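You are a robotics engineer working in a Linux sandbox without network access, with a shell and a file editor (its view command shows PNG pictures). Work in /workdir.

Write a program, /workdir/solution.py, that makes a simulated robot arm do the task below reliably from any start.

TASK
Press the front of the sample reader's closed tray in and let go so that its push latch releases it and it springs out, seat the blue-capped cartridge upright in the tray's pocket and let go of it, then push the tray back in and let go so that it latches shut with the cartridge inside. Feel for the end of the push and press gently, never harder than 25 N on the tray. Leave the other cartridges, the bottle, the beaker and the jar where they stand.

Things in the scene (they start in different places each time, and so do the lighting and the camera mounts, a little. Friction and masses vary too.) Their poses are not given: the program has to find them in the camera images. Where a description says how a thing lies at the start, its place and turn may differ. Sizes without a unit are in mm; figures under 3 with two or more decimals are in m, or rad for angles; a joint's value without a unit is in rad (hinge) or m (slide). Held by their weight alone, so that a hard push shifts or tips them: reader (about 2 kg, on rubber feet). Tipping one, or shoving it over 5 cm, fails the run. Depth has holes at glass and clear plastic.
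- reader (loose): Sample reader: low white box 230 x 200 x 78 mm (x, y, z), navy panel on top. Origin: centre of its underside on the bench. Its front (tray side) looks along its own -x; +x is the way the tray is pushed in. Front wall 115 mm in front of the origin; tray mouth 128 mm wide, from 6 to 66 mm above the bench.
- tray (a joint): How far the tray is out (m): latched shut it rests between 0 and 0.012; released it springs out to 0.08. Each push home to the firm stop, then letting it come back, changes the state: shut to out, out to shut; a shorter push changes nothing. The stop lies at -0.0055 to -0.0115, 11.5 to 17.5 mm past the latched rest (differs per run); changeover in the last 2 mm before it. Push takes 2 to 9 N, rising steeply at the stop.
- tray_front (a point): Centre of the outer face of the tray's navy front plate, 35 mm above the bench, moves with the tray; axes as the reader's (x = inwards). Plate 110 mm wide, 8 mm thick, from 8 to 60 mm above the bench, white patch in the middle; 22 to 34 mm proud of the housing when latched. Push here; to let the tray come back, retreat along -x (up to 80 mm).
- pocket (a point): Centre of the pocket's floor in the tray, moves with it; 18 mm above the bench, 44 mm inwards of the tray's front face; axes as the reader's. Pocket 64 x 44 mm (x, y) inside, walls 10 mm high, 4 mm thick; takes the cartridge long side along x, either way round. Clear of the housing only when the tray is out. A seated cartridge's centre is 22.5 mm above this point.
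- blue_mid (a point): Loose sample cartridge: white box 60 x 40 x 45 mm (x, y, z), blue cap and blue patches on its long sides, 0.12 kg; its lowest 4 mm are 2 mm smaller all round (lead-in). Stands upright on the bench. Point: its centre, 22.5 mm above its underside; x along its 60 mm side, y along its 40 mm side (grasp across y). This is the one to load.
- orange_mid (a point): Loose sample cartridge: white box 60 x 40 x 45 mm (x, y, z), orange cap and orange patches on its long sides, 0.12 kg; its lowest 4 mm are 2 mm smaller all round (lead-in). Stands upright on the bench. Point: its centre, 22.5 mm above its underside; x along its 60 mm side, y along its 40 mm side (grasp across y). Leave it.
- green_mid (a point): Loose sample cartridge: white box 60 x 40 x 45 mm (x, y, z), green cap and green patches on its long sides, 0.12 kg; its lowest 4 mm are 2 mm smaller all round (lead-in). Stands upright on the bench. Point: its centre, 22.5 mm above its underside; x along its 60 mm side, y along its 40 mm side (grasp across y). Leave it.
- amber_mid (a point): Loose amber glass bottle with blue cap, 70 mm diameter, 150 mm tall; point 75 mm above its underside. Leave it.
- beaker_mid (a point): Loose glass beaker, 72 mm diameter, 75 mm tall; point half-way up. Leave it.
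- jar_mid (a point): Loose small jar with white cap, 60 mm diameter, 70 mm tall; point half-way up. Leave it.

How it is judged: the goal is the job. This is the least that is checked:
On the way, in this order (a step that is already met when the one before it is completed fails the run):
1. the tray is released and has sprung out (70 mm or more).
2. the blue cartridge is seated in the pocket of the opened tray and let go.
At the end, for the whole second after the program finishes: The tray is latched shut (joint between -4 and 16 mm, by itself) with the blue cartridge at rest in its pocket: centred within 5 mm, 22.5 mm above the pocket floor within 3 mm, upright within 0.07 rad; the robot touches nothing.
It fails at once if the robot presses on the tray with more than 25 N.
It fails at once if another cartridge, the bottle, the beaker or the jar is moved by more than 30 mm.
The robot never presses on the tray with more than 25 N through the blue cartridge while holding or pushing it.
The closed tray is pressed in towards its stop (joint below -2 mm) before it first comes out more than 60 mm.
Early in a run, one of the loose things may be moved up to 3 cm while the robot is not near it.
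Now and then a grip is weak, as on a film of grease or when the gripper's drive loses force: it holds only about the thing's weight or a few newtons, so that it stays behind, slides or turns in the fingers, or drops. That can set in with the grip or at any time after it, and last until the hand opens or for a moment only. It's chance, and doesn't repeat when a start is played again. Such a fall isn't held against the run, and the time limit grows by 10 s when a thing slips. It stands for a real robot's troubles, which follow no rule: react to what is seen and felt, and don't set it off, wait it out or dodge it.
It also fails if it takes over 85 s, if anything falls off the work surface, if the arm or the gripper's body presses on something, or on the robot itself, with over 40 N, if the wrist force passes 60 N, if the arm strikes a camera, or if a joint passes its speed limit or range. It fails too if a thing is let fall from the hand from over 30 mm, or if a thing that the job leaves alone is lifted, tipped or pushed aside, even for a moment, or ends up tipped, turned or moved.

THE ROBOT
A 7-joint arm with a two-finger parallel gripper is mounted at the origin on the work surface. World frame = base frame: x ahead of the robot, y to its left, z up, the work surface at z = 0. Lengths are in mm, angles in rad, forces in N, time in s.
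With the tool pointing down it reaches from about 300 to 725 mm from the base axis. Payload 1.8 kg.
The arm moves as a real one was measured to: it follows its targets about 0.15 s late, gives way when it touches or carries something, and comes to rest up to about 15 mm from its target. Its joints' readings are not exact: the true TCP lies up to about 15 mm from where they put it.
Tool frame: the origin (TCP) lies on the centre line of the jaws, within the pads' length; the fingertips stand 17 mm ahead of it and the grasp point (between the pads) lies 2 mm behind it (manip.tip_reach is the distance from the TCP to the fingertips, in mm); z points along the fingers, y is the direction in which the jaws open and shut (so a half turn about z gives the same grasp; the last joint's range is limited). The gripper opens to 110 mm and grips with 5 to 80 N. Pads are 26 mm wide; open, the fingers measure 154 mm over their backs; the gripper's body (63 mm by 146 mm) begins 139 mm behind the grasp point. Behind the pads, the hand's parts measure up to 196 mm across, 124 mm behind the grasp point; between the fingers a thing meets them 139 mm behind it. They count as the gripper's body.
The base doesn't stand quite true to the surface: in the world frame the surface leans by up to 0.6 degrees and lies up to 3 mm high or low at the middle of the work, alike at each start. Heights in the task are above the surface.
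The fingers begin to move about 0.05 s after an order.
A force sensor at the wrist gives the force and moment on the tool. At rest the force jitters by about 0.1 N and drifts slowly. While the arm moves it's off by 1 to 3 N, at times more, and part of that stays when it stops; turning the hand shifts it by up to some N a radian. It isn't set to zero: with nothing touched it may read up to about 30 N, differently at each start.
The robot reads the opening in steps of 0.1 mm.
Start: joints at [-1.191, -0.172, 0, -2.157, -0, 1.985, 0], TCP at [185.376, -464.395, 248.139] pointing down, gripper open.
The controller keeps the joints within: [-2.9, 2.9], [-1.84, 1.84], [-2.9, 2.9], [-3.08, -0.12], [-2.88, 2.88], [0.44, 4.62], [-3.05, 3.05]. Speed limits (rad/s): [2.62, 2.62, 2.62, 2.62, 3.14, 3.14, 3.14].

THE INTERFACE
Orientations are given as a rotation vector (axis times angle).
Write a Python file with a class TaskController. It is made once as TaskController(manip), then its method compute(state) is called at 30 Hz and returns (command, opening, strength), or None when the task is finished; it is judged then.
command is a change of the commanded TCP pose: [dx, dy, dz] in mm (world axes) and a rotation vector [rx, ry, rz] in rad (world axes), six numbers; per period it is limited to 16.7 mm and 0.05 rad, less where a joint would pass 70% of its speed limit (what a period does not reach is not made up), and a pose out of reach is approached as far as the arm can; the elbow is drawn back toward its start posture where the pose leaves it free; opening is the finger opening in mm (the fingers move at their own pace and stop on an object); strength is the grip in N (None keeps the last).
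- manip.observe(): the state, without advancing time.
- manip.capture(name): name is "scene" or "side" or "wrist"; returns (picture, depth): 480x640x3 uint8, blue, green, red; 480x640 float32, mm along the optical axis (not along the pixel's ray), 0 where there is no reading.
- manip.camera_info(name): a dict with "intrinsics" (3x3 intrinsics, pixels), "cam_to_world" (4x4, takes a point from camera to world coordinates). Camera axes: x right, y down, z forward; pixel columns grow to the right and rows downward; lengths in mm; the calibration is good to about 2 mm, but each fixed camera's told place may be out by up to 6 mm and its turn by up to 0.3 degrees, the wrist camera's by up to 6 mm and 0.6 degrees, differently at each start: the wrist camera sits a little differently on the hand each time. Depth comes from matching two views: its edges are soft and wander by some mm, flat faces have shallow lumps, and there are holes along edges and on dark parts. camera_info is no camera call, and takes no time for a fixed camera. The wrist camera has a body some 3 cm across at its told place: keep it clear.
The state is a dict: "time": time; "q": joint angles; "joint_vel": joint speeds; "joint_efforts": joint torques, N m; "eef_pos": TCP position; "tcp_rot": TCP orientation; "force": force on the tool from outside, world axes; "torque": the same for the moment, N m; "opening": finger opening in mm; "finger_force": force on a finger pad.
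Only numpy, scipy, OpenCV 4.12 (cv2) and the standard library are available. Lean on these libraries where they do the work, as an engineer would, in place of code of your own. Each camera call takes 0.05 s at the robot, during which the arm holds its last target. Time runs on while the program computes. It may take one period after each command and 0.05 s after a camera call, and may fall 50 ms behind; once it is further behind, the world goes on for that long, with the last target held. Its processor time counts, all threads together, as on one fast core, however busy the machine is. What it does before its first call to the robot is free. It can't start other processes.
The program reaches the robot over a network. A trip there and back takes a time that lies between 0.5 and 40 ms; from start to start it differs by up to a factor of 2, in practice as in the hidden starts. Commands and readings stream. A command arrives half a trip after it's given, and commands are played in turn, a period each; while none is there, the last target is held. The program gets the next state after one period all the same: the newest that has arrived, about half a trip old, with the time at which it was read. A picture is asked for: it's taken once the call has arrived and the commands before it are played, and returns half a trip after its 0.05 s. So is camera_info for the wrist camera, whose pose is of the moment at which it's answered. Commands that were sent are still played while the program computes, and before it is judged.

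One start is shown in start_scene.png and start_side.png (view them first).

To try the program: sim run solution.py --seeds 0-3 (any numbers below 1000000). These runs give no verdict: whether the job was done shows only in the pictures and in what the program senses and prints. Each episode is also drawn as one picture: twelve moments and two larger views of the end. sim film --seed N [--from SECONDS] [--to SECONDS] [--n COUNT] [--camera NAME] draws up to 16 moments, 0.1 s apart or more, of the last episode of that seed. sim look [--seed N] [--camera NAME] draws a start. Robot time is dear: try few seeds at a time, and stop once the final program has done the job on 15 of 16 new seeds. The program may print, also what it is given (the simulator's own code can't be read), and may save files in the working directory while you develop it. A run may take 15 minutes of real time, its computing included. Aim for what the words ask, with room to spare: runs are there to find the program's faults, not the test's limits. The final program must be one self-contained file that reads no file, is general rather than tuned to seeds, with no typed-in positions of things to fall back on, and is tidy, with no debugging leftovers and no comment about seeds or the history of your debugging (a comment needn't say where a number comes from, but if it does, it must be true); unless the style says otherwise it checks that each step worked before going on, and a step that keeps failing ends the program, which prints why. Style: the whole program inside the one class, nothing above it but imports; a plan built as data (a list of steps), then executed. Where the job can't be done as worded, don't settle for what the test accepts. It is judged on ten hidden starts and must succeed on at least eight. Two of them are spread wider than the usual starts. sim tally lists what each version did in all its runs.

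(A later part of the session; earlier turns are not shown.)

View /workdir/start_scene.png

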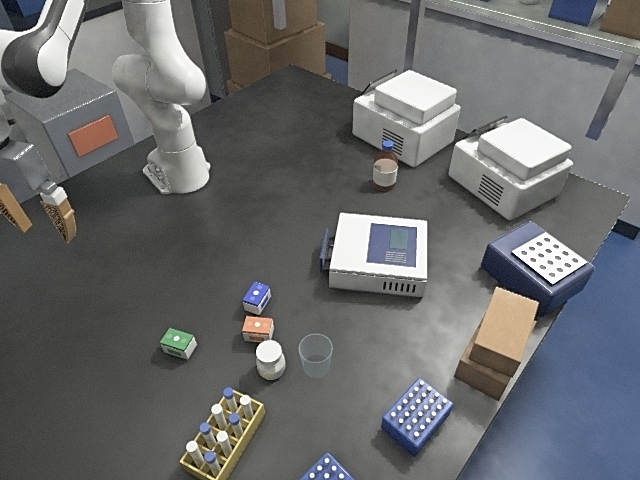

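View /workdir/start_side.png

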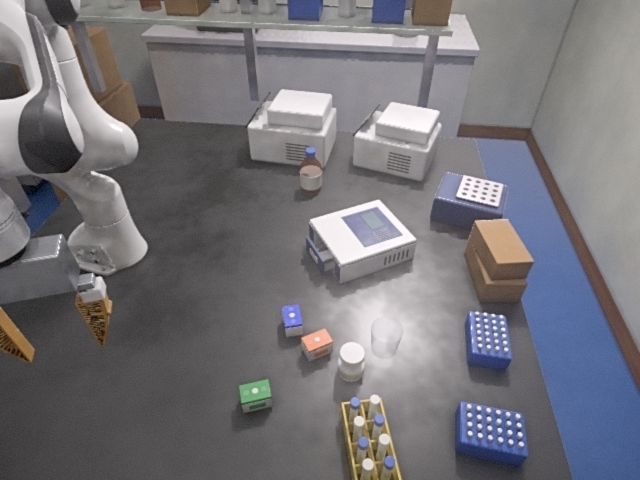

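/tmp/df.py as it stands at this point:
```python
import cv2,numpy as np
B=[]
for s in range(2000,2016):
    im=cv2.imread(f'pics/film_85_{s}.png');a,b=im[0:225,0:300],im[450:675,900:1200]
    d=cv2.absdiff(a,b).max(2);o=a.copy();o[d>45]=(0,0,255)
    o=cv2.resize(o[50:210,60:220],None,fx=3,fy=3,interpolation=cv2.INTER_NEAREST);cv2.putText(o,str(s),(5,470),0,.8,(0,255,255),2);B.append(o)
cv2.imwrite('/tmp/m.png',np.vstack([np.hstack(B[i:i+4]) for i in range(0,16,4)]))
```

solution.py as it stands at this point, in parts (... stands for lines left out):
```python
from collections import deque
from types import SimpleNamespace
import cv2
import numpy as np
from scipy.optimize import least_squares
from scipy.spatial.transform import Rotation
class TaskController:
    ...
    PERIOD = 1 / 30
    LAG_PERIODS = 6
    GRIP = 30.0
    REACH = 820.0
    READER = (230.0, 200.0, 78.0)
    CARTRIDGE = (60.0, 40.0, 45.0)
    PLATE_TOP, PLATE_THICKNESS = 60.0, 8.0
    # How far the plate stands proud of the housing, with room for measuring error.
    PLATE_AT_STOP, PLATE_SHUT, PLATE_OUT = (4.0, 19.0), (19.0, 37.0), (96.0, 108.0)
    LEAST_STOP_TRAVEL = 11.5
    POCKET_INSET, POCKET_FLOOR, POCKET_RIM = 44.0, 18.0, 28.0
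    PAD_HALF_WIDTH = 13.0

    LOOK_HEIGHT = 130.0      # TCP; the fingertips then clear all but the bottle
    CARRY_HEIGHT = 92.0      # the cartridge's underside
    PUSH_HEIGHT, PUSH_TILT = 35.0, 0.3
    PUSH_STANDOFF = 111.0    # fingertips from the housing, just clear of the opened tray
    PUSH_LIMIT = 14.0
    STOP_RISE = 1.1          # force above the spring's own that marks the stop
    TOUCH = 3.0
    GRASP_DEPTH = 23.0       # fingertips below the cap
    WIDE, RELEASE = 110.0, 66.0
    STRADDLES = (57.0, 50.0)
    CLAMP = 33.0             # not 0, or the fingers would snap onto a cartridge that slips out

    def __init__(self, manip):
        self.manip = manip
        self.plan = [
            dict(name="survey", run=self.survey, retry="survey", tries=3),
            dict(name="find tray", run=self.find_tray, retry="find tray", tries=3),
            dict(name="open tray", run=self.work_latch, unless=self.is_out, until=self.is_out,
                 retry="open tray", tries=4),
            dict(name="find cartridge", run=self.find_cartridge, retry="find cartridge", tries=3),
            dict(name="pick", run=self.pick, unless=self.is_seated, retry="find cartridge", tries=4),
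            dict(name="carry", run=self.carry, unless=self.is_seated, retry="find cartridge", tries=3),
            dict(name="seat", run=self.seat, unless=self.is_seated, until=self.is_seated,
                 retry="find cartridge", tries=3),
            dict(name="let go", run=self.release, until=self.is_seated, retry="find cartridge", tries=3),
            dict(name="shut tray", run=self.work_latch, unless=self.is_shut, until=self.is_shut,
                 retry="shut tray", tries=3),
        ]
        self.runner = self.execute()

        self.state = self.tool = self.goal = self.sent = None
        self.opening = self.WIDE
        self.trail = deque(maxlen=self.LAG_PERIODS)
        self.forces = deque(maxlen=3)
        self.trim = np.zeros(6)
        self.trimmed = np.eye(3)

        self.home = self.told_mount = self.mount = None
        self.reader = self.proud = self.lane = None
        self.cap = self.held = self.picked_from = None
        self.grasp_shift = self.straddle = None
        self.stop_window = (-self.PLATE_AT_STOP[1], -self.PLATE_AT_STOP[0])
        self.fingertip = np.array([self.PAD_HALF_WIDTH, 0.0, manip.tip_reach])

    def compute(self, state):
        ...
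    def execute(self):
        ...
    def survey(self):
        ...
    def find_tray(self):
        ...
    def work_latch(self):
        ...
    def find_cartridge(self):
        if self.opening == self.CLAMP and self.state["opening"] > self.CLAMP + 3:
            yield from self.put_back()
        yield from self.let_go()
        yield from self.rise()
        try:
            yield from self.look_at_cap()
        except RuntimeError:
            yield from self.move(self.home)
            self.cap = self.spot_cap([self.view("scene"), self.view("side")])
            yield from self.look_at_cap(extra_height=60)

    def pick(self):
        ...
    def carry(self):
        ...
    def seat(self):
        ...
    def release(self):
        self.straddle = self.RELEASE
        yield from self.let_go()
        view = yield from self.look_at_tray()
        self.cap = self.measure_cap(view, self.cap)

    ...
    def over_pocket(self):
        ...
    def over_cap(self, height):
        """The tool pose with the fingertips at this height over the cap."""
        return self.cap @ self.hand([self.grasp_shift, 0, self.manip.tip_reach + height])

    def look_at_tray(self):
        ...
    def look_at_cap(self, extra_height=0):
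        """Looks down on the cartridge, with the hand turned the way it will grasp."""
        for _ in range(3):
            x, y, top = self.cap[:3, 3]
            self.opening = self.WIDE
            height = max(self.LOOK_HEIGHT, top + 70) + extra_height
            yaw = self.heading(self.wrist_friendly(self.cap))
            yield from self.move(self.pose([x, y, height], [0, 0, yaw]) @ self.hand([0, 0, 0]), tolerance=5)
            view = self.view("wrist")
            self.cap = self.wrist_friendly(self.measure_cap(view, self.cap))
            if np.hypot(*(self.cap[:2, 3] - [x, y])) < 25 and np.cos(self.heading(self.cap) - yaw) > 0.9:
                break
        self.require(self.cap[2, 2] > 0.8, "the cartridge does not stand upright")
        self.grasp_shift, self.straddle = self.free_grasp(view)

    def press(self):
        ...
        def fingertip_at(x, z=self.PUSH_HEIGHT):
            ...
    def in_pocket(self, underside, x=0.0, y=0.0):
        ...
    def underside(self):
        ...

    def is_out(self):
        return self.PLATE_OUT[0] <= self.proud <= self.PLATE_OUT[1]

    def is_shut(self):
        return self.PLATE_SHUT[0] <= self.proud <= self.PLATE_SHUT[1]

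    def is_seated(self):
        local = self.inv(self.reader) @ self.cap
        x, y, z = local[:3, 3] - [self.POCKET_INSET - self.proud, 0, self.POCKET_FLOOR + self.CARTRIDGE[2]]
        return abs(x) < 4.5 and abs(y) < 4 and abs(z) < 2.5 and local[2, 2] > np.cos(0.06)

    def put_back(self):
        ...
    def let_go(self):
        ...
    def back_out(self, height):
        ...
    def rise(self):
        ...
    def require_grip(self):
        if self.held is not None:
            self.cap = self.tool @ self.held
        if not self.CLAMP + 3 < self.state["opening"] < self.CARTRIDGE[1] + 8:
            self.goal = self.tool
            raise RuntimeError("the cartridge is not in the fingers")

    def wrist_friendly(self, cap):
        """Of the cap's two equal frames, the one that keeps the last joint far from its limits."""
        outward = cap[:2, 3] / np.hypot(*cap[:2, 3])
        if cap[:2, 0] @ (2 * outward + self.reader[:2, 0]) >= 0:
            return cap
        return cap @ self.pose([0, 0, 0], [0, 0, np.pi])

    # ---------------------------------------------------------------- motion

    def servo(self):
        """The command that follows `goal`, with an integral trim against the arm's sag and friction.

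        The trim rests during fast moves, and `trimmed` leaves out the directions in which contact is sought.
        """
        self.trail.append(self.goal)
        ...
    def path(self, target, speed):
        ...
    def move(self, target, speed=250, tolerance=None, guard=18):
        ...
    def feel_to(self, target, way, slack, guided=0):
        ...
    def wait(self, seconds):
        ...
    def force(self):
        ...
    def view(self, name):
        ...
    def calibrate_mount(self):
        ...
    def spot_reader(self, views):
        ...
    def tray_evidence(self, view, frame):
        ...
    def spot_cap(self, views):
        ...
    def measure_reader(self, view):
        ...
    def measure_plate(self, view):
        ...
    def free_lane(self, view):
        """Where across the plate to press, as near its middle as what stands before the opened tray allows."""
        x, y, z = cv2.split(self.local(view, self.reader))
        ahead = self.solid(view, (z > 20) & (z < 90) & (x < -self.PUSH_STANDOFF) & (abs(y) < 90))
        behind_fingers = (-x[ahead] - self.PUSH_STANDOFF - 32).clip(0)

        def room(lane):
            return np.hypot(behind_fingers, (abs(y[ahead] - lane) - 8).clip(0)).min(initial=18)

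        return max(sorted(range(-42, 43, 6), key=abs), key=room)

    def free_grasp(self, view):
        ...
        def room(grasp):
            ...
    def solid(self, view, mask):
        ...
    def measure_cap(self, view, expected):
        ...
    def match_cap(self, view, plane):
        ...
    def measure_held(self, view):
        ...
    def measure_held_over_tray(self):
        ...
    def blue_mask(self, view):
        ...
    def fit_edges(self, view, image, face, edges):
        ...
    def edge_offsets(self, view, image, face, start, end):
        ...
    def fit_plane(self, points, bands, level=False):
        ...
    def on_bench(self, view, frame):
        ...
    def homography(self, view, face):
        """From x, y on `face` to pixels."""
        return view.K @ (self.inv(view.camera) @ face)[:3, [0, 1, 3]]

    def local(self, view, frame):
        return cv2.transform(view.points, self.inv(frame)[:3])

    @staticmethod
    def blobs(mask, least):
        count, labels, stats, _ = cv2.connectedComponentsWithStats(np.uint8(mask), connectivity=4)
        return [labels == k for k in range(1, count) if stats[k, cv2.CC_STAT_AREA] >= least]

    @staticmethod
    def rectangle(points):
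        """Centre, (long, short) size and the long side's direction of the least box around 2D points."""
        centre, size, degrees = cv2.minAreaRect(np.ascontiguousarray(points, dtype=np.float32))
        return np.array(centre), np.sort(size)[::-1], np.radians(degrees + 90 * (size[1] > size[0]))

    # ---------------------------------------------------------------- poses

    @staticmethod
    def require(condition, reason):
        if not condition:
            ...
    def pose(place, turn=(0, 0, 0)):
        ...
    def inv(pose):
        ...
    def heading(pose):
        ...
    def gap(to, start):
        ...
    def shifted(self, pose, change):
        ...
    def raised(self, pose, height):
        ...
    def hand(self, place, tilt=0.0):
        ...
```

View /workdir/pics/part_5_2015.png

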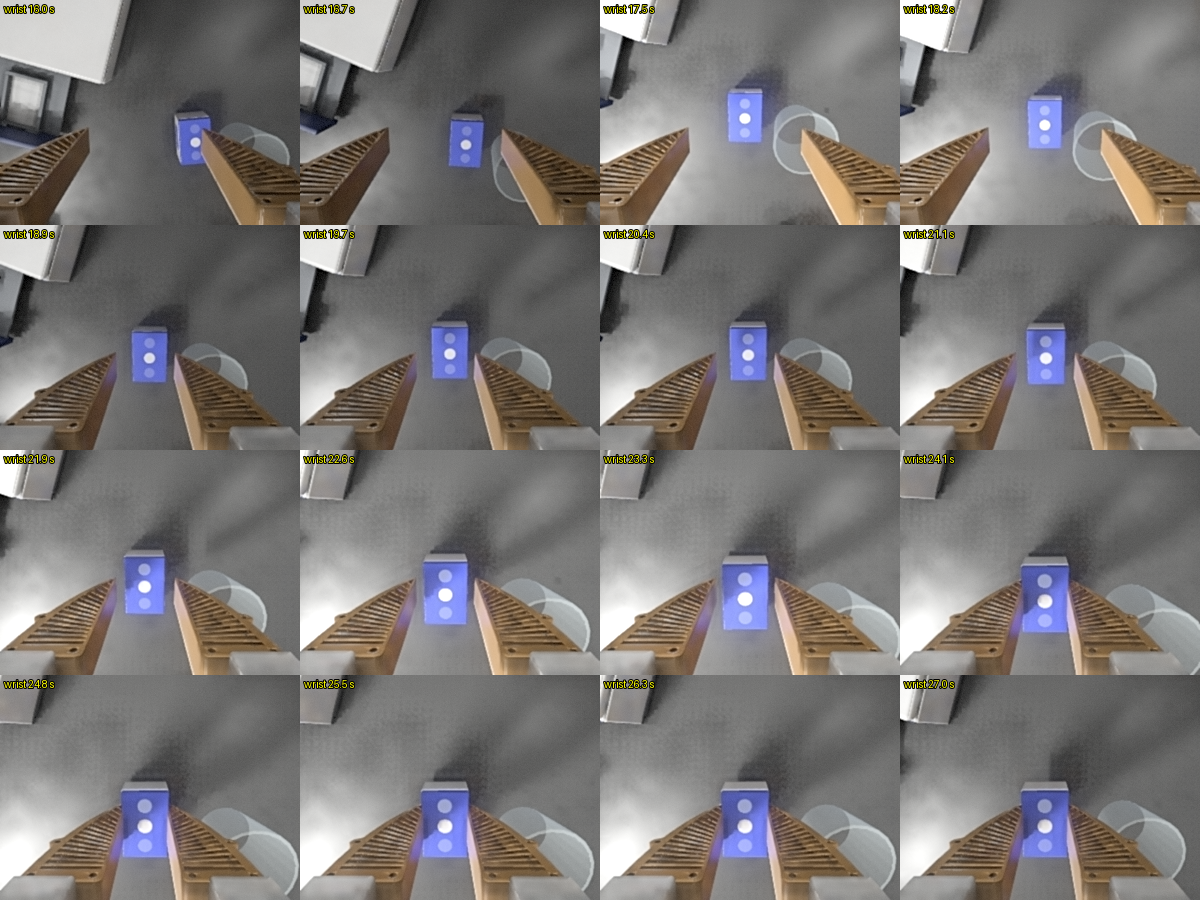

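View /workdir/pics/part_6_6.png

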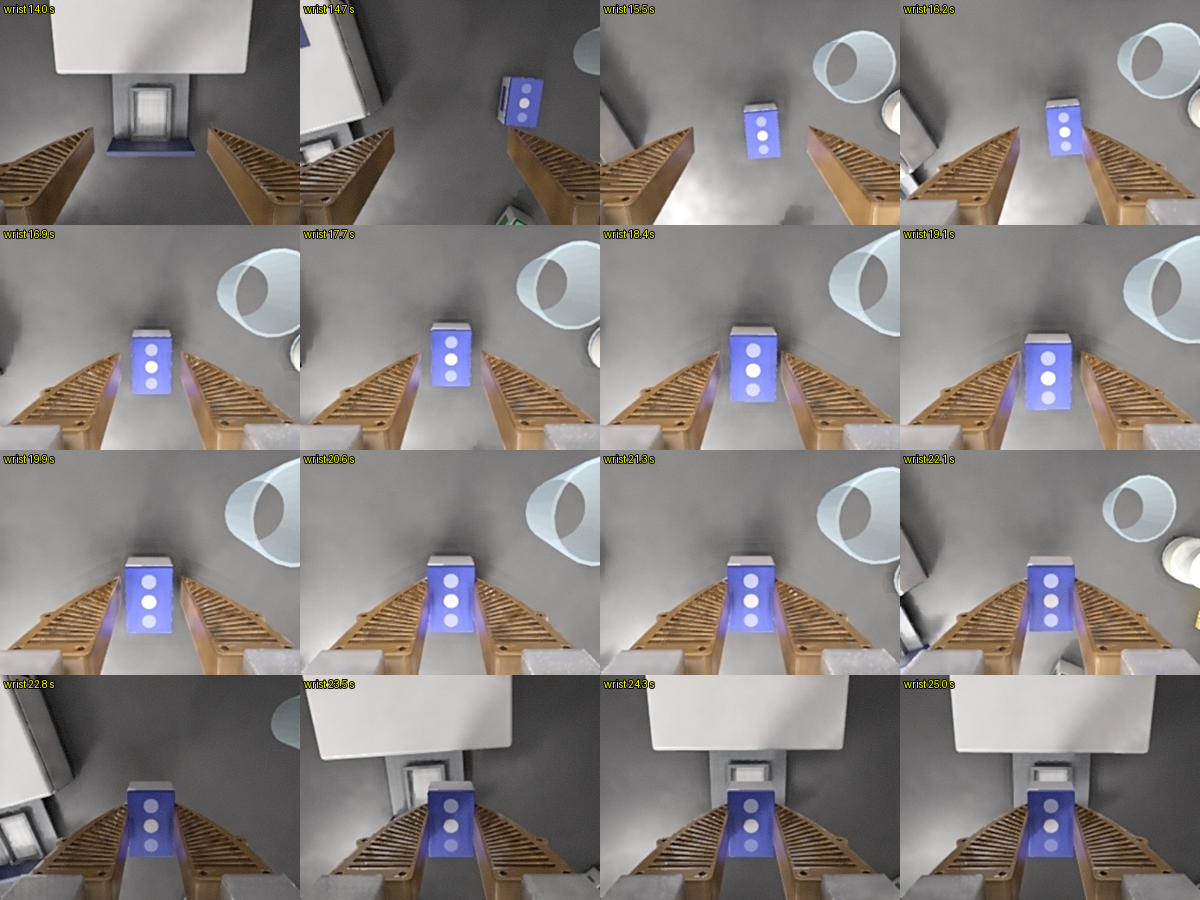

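```bash
cd /workdir; ls pics | grep film_ | tr '\n' ' '; cat > /tmp/df.py <<'E'
import cv2,numpy as np,glob
B=[]
for s in range(4,16):
    f=sorted(glob.glob(f'pics/film_*_{s}.png'),key=lambda f:int(f.split('_')[1]))[0]
    im=cv2.imread(f);a,b=im[0:225,0:300],im[450:675,900:1200]
    d=cv2.absdiff(a,b).max(2);o=a.copy();o[d>40]=(0,0,255)
    o=cv2.resize(o[50:210,60:220],None,fx=3,fy=3,interpolation=cv2.INTER_NEAREST);cv2.putText(o,str(s),(5,470),0,.8,(0,255,255),2);B.append(o)
cv2.imwrite('/tmp/m.png',np.vstack([np.hstack(B[i:i+4]) for i in range(0,12,4)]))
E
python3 /tmp/df.py
mkdir -p d; cat > rec.py <<'E'

import pickle
Base=TaskController
class TaskController(Base):
    def __init__(s,m):
        super().__init__(m); s.plan=[s.plan[0],s.plan[3]]
    def free_grasp(s,v):
        pickle.dump((v,s.cap,s.reader),open('d/v%d.pkl'%s.cap[0,3],'wb'));print(s.cap[:3,3]);return 0,57
E
cat solution.py rec.py > dev.py; sim run dev.py --seeds 2015,2000,10,8 | grep -v drawn; ls d
```

View /tmp/m.png

```text
film_12_0.png film_12_1.png film_12_2.png film_12_3.png film_24_10.png film_24_11.png film_24_12.png film_24_13.png film_24_14.png film_24_15.png film_24_4.png film_24_5.png film_24_6.png film_24_7.png film_24_8.png film_24_9.png film_28_10.png film_28_11.png film_28_14.png film_28_4.png film_30_11.png film_30_4.png film_3_0.png film_5_0.png film_5_1.png film_62_100.png film_62_101.png film_62_102.png film_62_103.png film_62_104.png film_62_105.png film_62_106.png film_62_107.png film_62_108.png film_62_109.png film_62_110.png film_62_111.png film_62_112.png film_62_113.png film_62_114.png film_62_115.png film_62_116.png film_62_117.png film_62_118.png film_62_119.png film_62_120.png film_62_121.png film_62_122.png film_62_123.png film_62_124.png film_62_125.png film_62_126.png film_62_127.png film_62_128.png film_62_129.png film_62_130.png film_62_131.png film_66_101.png film_66_102.png film_66_116.png film_66_130.png film_68_100.png film_68_130.png film_69_14.png film_6_1.png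 film_7_1.png film_85_2000.png film_85_2001.png film_85_2002.png film_85_2003.png film_85_2004.png film_85_2005.png film_85_2006.png film_85_2007.png film_85_2008.png film_85_2009.png film_85_2010.png film_85_2011.png film_85_2012.png film_85_2013.png film_85_2014.png film_85_2015.png film_8_1.png seed 2015: ran (7.5 s)
  peaks (forces smoothed over 0.04 s; joint_speed as a share of its limit): {'wrist_N': 1.57, 'joint_speed': 0.23}
  printed:
    [ 711.45448484 -125.11669718   52.31339272]
    Done: the tray is latched with the blue cartridge inside.
seed 2000: ran (5.92 s, 0.05 s of it while the program computed)
  peaks (forces smoothed over 0.04 s; joint_speed as a share of its limit): {'wrist_N': 1.29, 'joint_speed': 0.26}
  printed:
    [ 694.56056027 -166.14414961   53.64674611]
    Done: the tray is latched with the blue cartridge inside.
seed 10: ran (5.82 s)
  peaks (forces smoothed over 0.04 s; joint_speed as a share of its limit): {'wrist_N': 1.34, 'joint_speed': 0.23}
  printed:
    [ 659.58208501 -130.08990655   54.06045298]
    Done: the tray is latched with the blue cartridge inside.
seed 8: ran (5.86 s, 0.05 s of it while the program computed)
  peaks (forces smoothed over 0.04 s; joint_speed as a share of its limit): {'wrist_N': 1.36, 'joint_speed': 0.23}
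  printed:
    [ 680.50366242 -138.19299307   54.33272547]
    Done: the tray is latched with the blue cartridge inside.
4 run
v659.pkl
v680.pkl
v694.pkl
v711.pkl
```

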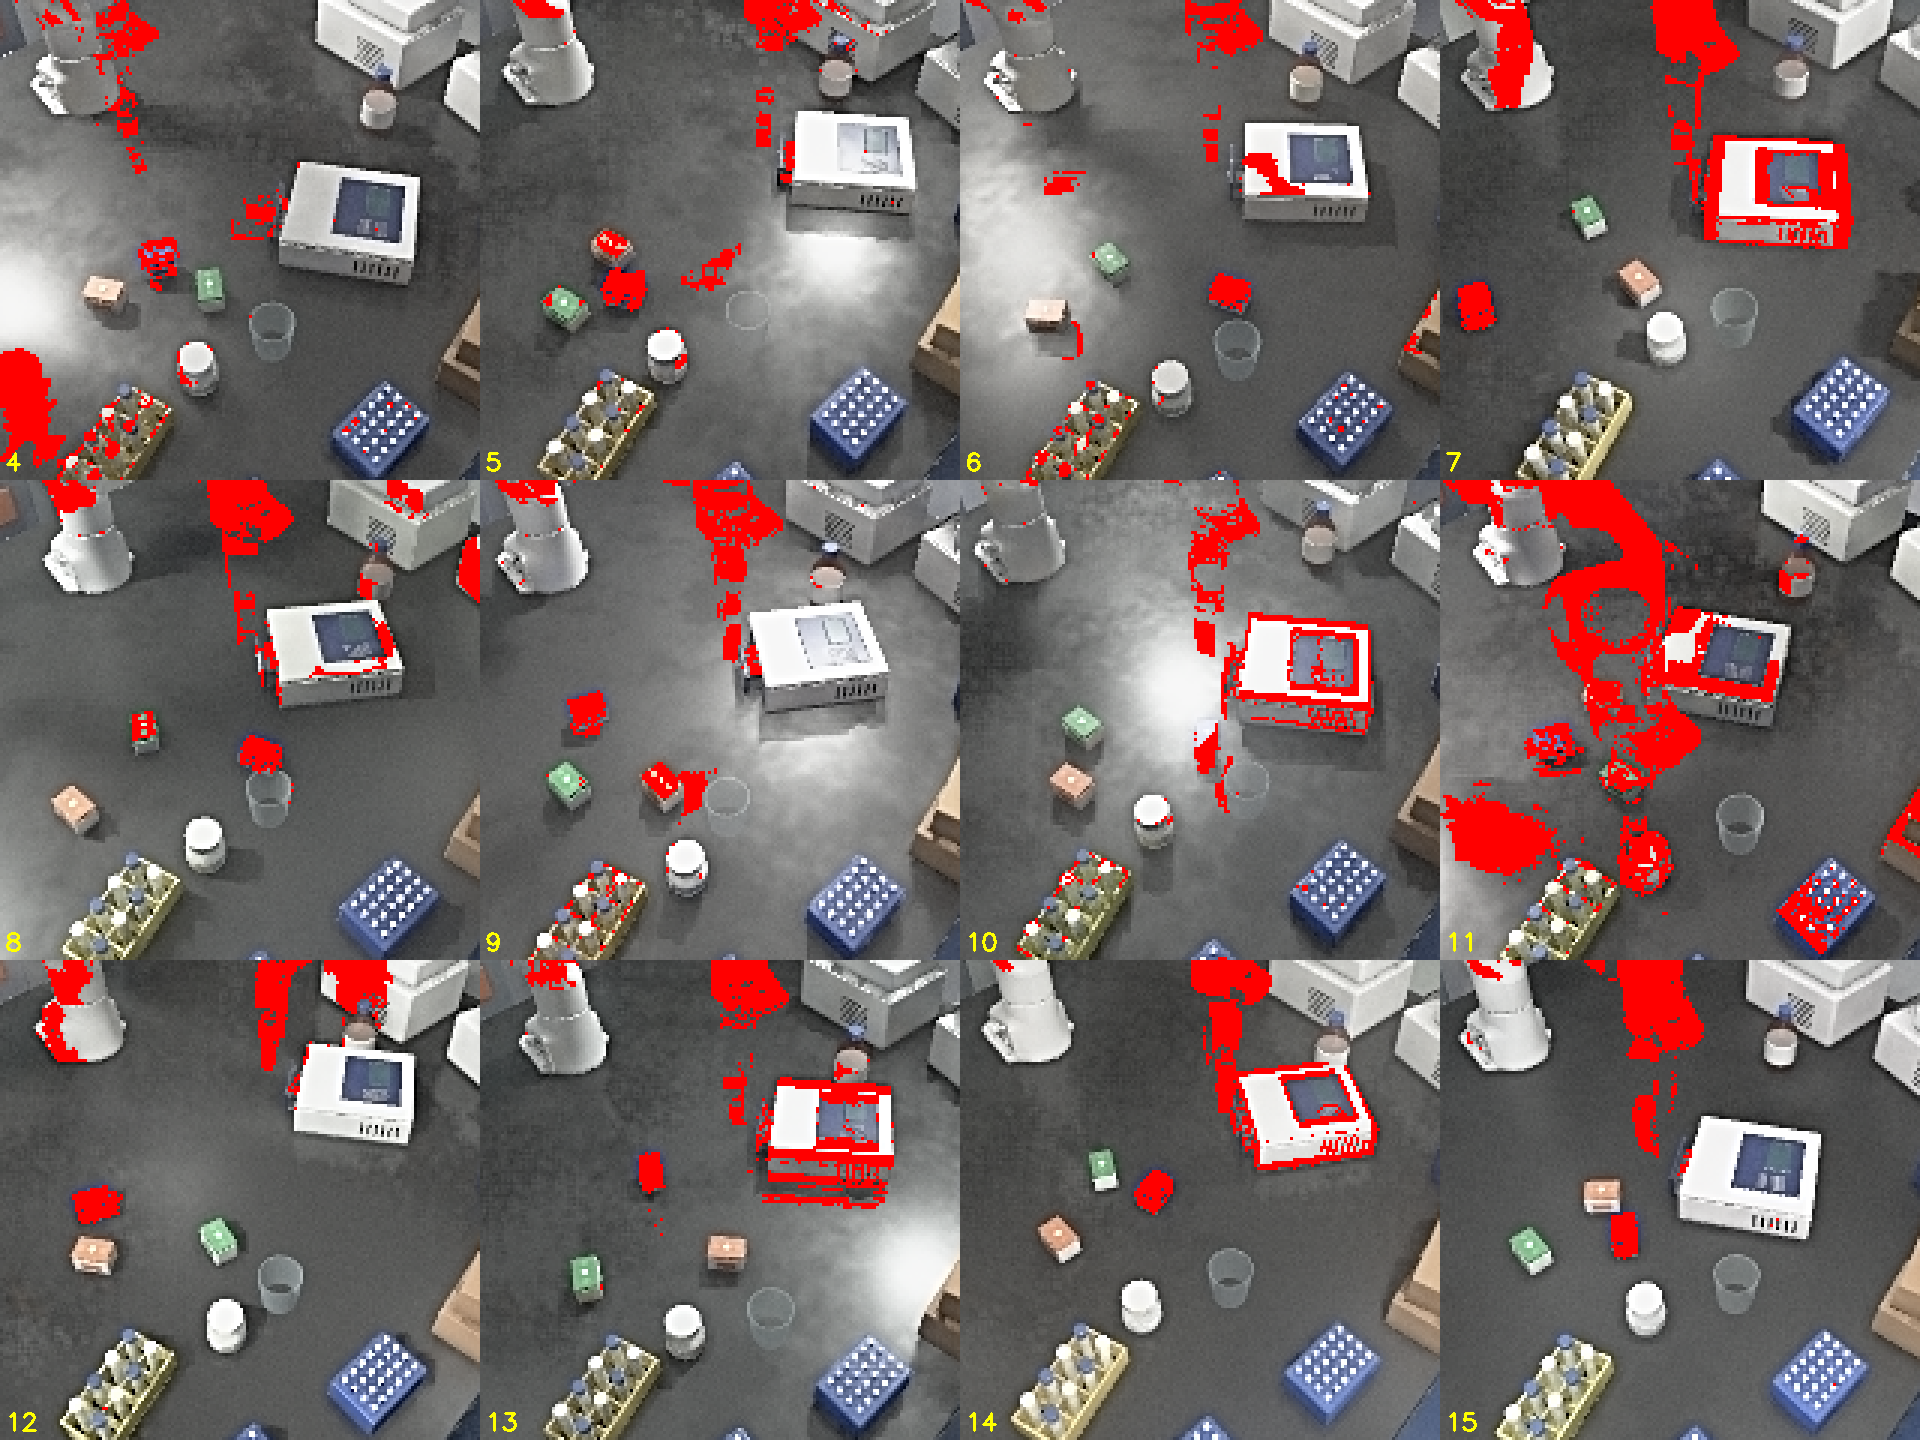

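```bash
cd /workdir; cat > ed.py <<'E'
import re
def sub(s,a,b):
    assert s.count(a)==1,(s.count(a),a); return s.replace(a,b)
def meth(s,name,new):
    m=re.search(r'    def '+name+r'\(.*?(?=\n    (?:def |@|# ---)|\Z)',s,re.S); assert m,name
    return s[:m.start()]+new.strip('\n')+'\n'+s[m.end():] if new.strip() else s[:m.start()]+s[m.end()+1:]
E
cp solution.py /tmp/v15.py; python3 - <<'E'
from ed import *
s=open('solution.py').read()
s=meth(s,'free_grasp','''
    def neighbours(self, view):
        """Points, in the cap's frame, of what stands around the cartridge."""
        points = self.local(view, self.cap)
        fingers = view.valid & (points[..., 2] > 45)
        solid = points[self.without_fringes(view.valid & ~fingers & (points[..., 2] > -self.GRASP_DEPTH - 3))]
        points = np.r_[solid[::4], self.glass(view, fingers)]
        itself = np.all(abs(points[:, :2]) < np.divide(self.CARTRIDGE[:2], 2) + 6, axis=1)
        return points[~itself & np.all(abs(points[:, :2]) < 130, axis=1)]

    def glass(self, view, fingers):
        """Points on top of where the beaker may stand: the places that the camera sees past
        neither at the bench nor at the rim's height, and that show a hole in the depth."""
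        hole = self.without_fringes(~view.valid)
        blocked = hole | (cv2.dilate(np.uint8(fingers), np.ones((15, 15), np.uint8)) > 0)
        rim = self.BEAKER_HEIGHT - self.CARTRIDGE[2]
        layers = []
        for z in (rim - self.BEAKER_HEIGHT + 5, rim - 3):
            warp = self.homography(view, self.cap @ self.pose([-130, -130, z]))
            layers.append(cv2.warpPerspective(np.uint8(np.dstack([hole, blocked])), warp, (261, 261),
                                              flags=cv2.INTER_NEAREST | cv2.WARP_INVERSE_MAP) > 0)
        y, x = np.nonzero(np.any(layers, axis=0)[..., 0] & np.all(layers, axis=0)[..., 1])
        return np.c_[x - 130, y - 130, np.full(len(x), rim)]
''')
s=meth(s,'solid','''
    @staticmethod
    def without_fringes(mask):
        """`mask` without the thin lines of false or missing depth that run along edges."""
        return cv2.morphologyEx(np.uint8(mask), cv2.MORPH_OPEN, np.ones((7, 7), np.uint8)) > 0
''')
s=sub(s,"ahead = self.solid(view, (z > 20) & (z < 90) & (x < -self.PUSH_STANDOFF) & (abs(y) < 90))","ahead = self.without_fringes(view.valid & (z > 20) & (z < 90) & (x < -self.PUSH_STANDOFF) & (abs(y) < 90))")
s=sub(s,"    PAD_HALF_WIDTH = 13.0\n","    BEAKER_HEIGHT = 75.0\n    PAD_HALF_WIDTH = 13.0\n")
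open('solution.py','w').write(s)
E
cat > nb.py <<'E'
import pickle,glob,cv2,numpy as np
from solution import TaskController as TC
class M: tip_reach=17.
rows=[]
for f in sorted(glob.glob('d/v*.pkl')):
    v,cap,r=pickle.load(open(f,'rb'));c=TC(M());c.cap=cap;c.reader=r;P=c.neighbours(v)
    o=np.zeros((480,480,3),'u1')
    for x,y,z in P: cv2.circle(o,(int(240-y*1.8),int(240-x*1.8)),1,(255,255,0) if z==30 else (0,int(min(255,150+3*z)),255),-1)
    cv2.rectangle(o,(204,186),(276,294),(255,0,0))
    k=abs(P[:,0])<13;print(f,'nearest |y| in the pads',abs(P[k,1]).min(initial=999))
    rows.append(np.hstack([v.picture,cv2.cvtColor(np.uint8(v.valid)*255,8),o]))
cv2.imwrite('/tmp/m.png',np.vstack(rows))
E
python3 nb.py
```

View /tmp/m.png

```text
d/v659.pkl nearest |y| in the pads 999.0
d/v680.pkl nearest |y| in the pads 64.0
d/v694.pkl nearest |y| in the pads 999.0
d/v711.pkl nearest |y| in the pads 60.0
```

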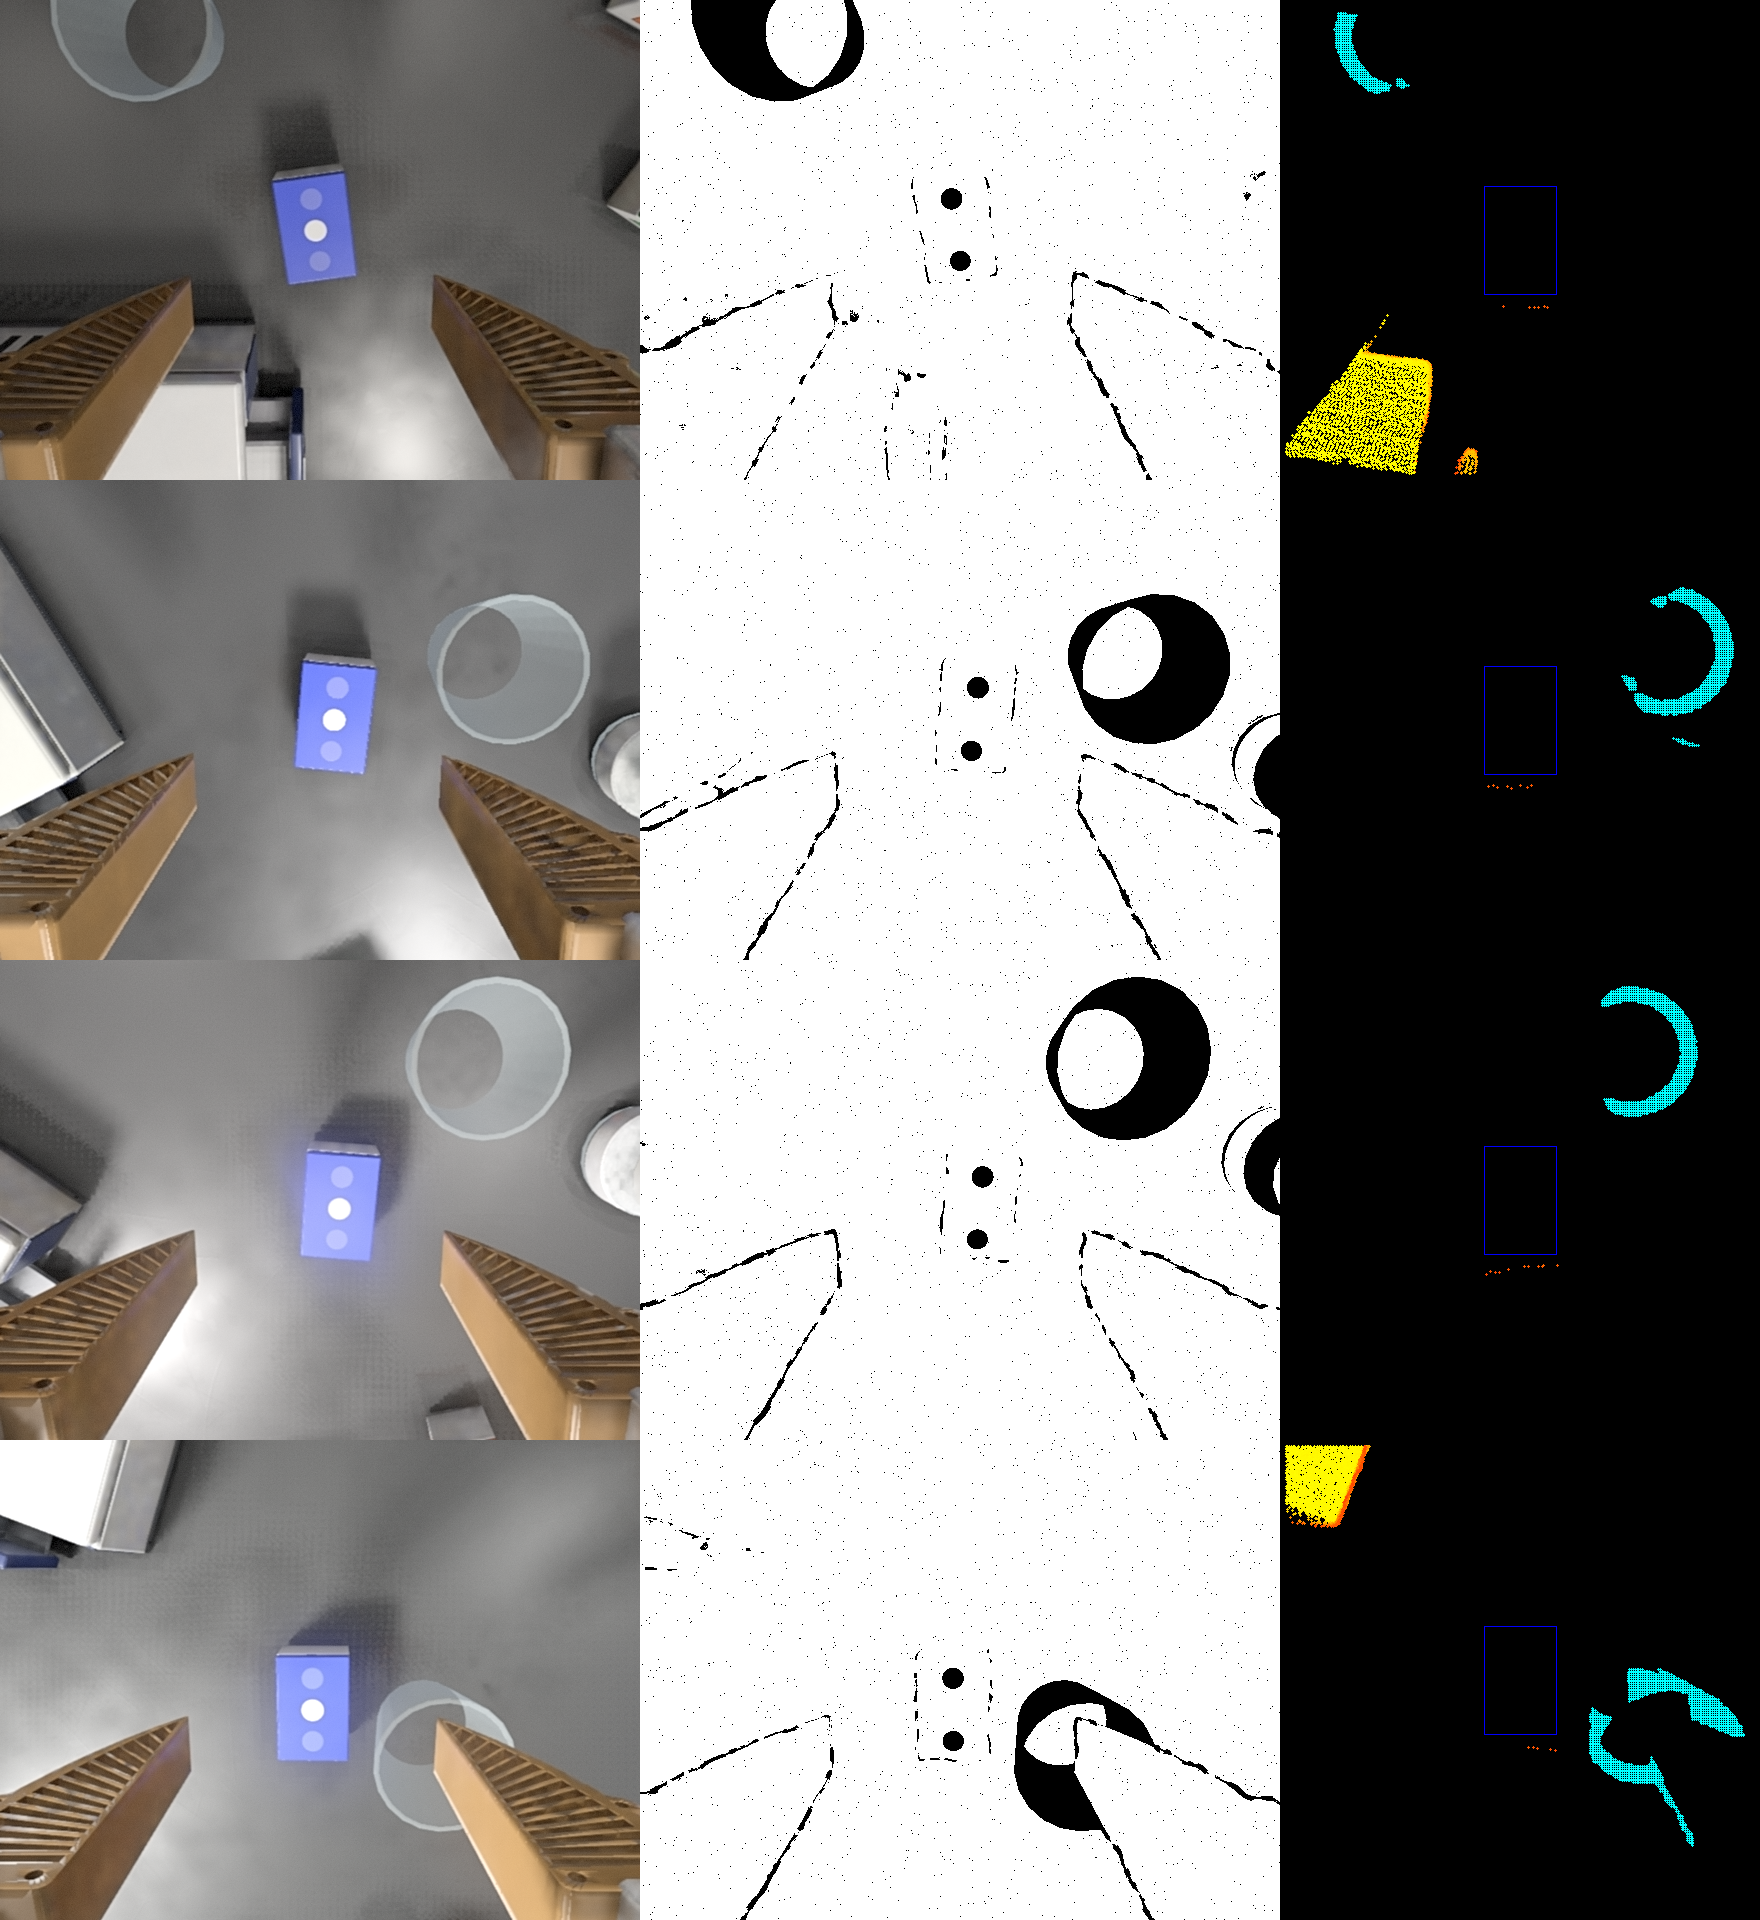

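```bash
cd /workdir; python3 - <<'E'
from ed import *
s=open('solution.py').read()
s=meth(s,'neighbours','''
    def neighbours(self, view):
        """Points, in the cap's frame, of what stands around the cartridge."""
        points = self.local(view, self.cap)
        fingers = view.valid & (points[..., 2] > 45)
        solid = self.without_fringes(view.valid & ~fingers & (points[..., 2] > 12 - self.CARTRIDGE[2]))
        points = np.r_[points[solid], self.glass(view, fingers)][::3]
        itself = np.all(abs(points[:, :2]) < np.divide(self.CARTRIDGE[:2], 2) + 9, axis=1)
        return points[~itself & np.all(abs(points[:, :2]) < 130, axis=1)]
''')
s=sub(s,'''        hole = self.without_fringes(~view.valid)
''','''        hole = np.uint8(self.without_fringes(~view.valid))
        for outline in cv2.findContours(hole, cv2.RETR_EXTERNAL, cv2.CHAIN_APPROX_SIMPLE)[0]:
            cv2.fillConvexPoly(hole, cv2.convexHull(outline), 1)
''')
s=sub(s,"blocked = hole | (cv2.dilate(np.uint8(fingers), np.ones((15, 15), np.uint8)) > 0)","blocked = hole | cv2.dilate(np.uint8(fingers), np.ones((15, 15), np.uint8))")
s=sub(s,"np.uint8(np.dstack([hole, blocked]))","cv2.merge([hole, blocked])")
s=sub(s,'''    STRADDLES = (57.0, 50.0)
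    CLAMP = 33.0             # not 0, or the fingers would snap onto a cartridge that slips out
''','''    SQUEEZE = 7.0            # closing further would snap the fingers onto a cartridge that slips out
    SAFE_ROOM, AMPLE_ROOM = 5.0, 10.0  # between a finger and a neighbour
''')
s=sub(s,"self.grasp_shift = self.straddle = None","self.grasp = self.aside = None")
s=sub(s,'''            dict(name="pick",''','''            dict(name="make room", run=self.make_room, unless=self.has_room, until=self.has_room,
                 retry="find cartridge", tries=3),
            dict(name="pick",''')
s=sub(s,'''        if self.opening == self.CLAMP and self.state["opening"] > self.CLAMP + 3:
            yield from self.put_back()
        yield from self.let_go()
''','''        if self.grasp is not None:
            if self.is_gripping():
                yield from self.put_back()
            yield from self.let_go(self.grasp.opening)
''')
s=meth(s,'pick','''
    def make_room(self):
        """Takes the cartridge by its ends and moves it away from a neighbour that is in the fingers' way."""
        self.require(self.aside is not None, "there is no room for the fingers around the cartridge")
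        self.grasp, shift = self.aside
        yield from self.take_hold()
        there = self.cap @ self.pose(shift)
        way = there[:3, :3] @ shift / np.linalg.norm(shift)
        yield from self.back_out(5)
        touched = yield from self.feel_to(self.pose(way * np.linalg.norm(shift)) @ self.tool, way, slack=5)
        self.require(not touched, "the cartridge ran into something")
        self.picked_from = there
        yield from self.find_cartridge()

    def pick(self):
        yield from self.take_hold()
        self.measure_held(self.view("wrist"))
        before = self.held
        yield from self.back_out(18)
        self.measure_held(self.view("wrist"))
        slip = abs(self.gap(self.held, before))
        self.require(slip[:3].max() < 4 and slip[3:].max() < 0.1, "the cartridge slipped in the fingers")
''')
s=sub(s,'''        self.straddle = self.RELEASE
        yield from self.let_go()
''','''        yield from self.let_go(self.RELEASE)
''')
s=sub(s,"self.cap @ self.hand([self.grasp_shift, 0, self.manip.tip_reach + height])","self.cap @ self.grasp.frame @ self.hand([0, 0, self.manip.tip_reach + height])")
s=sub(s,'''        self.grasp_shift, self.straddle = self.free_grasp(view)
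''','''        neighbours = self.neighbours(view)
        self.grasp = self.best_grasp(neighbours)
        self.aside = self.way_aside(neighbours) if self.grasp.room < self.SAFE_ROOM else None

    def take_hold(self):
        self.opening = self.grasp.opening
        yield from self.move(self.over_cap(50))
        touched = yield from self.feel_to(self.over_cap(18), -self.cap[:3, 2], slack=5)
        self.require(not touched, "the fingers came down on something")
        self.picked_from = self.cap = self.measure_cap(self.view("wrist"), self.cap)
        touched = yield from self.feel_to(self.over_cap(-self.GRASP_DEPTH), -self.cap[:3, 2], slack=3.5)
        self.require(not touched, "the fingers came down on something")
        self.opening = self.grasp.width - self.SQUEEZE
        yield from self.wait(0.5)
        self.require_grip()
''')
s=meth(s,'let_go','''
    def let_go(self, opening):
        """Opens the fingers and, if they stand beside the cartridge, draws them up past its top."""
        self.held = None
        if self.opening < opening:
            self.opening = opening
            yield from self.wait(0.3)
        if self.tool[2, 3] - self.manip.tip_reach < self.cap[2, 3]:
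            yield from self.back_out(self.GRASP_DEPTH)
''')
s=sub(s,'''        if not self.CLAMP + 3 < self.state["opening"] < self.CARTRIDGE[1] + 8:''','''        if not self.is_gripping():''')
s=sub(s,"    def is_seated(self):",'''    def has_room(self):
        return self.is_seated() or (self.aside is None and self.grasp.room > 0)

    def is_gripping(self):
        return self.opening < self.grasp.width and -4 < self.state["opening"] - self.grasp.width < 8 and self.opening > 0

    def is_seated(self):''')
s=sub(s,'''        return self.opening < self.grasp.width and -4 < self.state["opening"] - self.grasp.width < 8 and self.opening > 0
''','''        width = self.grasp.width
        return self.opening == width - self.SQUEEZE and -4 < self.state["opening"] - width < 8
''')
s=sub(s,'''    # ---------------------------------------------------------------- motion
''','''    # ---------------------------------------------------------------- room for the fingers

    def best_grasp(self, neighbours, by_ends=False):
        """The most central and widest grasp that has ample room, or else the one with the most."""
        if by_ends:
            turned = self.inv(self.cap) @ self.wrist_friendly(self.cap @ self.pose([0, 0, 0], [0, 0, np.pi / 2]))
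            width, frames = self.CARTRIDGE[0], [turned @ self.pose([x, 0, 0]) for x in (0, 6, -6)]
        else:
            width, frames = self.CARTRIDGE[1], [self.pose([x, 0, 0]) for x in (0, 7, -7, 14, -14)]
        grasps = [SimpleNamespace(frame=frame, width=width, opening=width + play)
                  for frame in frames for play in (17, 10)]
        for grasp in grasps:
            grasp.room = self.finger_room(neighbours, grasp)
        return max(grasps, key=lambda grasp: grasp.room)

    def finger_room(self, neighbours, grasp):
        """The least distance from the open, tapered fingers to a neighbour; negative if they would meet."""
        x, y, z = ((neighbours - grasp.frame[:3, 3]) @ grasp.frame[:3, :3]).T
        z = z + self.GRASP_DEPTH
        along, across = abs(x) - self.PAD_HALF_WIDTH, abs(y) - grasp.opening / 2 - 2 - 0.4 * z
        distance = np.hypot(along.clip(0), across.clip(0)) + np.maximum(along, across).clip(max=0)
        return distance[z > -3].min(initial=self.AMPLE_ROOM)

    def way_aside(self, neighbours):
        """A grasp by the ends and a short, free move after which the usual grasp has more room; or None."""
        grasp = self.best_grasp(neighbours, by_ends=True)

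        def room_at(shift):
            outside = (abs((neighbours - shift)[:, :2]) - np.divide(self.CARTRIDGE[:2], 2)).clip(0)
            return np.linalg.norm(outside, axis=1).min(initial=self.finger_room(neighbours - shift, grasp))

        farthest = max(np.hypot(*self.cap[:2, 3]), self.REACH - 120)
        needed = min(room_at(np.zeros(3)), self.SAFE_ROOM)
        best, most = None, self.grasp.room
        for length in (25, 40):
            for angle in np.radians(np.arange(0, 360, 30)):
                shift = length * np.array([np.cos(angle), np.sin(angle), 0])
                in_reach = np.hypot(*(self.cap @ self.pose(shift))[:2, 3]) < farthest
                if in_reach and all(room_at(share * shift) >= needed for share in (0.25, 0.5, 0.75, 1)):
                    room = self.best_grasp(neighbours - shift).room
                    if room > most:
                        best, most = (grasp, shift), room
        return best if grasp.room > max(self.grasp.room, 0) else None

    # ---------------------------------------------------------------- motion
''')
open('solution.py','w').write(s)
s=open('nb.py').read()
s=s.replace("k=abs(P[:,0])<13;print(f,'nearest |y| in the pads',abs(P[k,1]).min(initial=999))","import time;t=time.time();c.grasp=g=c.best_grasp(P);a=c.way_aside(P);G=P[P[:,2]==30];print(f,g.frame[0,3],g.opening,round(g.room,1),a and (a[0].opening,a[0].room,a[1].round()),round(time.time()-t,2),np.ptp(G,axis=0))").replace("cv2.cvtColor(np.uint8(v.valid)*255,8),","")
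s=s.replace("np.vstack(rows)","np.vstack([np.hstack(rows[:2]),np.hstack(rows[2:4])])")
open('nb.py','w').write(s)
E
python3 nb.py; grep -n "CLAMP\|straddle\|STRADD" solution.py
```

View /tmp/m.png

```text
d/v659.pkl 0.0 57.0 10.0 None 0.03 [44. 64.  0.]
d/v680.pkl 0.0 50.0 10.0 None 0.01 [87. 65.  0.]
d/v694.pkl 0.0 57.0 10.0 None 0.0 [70. 63.  0.]
d/v711.pkl 14.0 50.0 0.8 (70.0, np.float64(1.8745979309081733), array([22., 12.,  0.])) 0.02 [99. 86.  0.]
```

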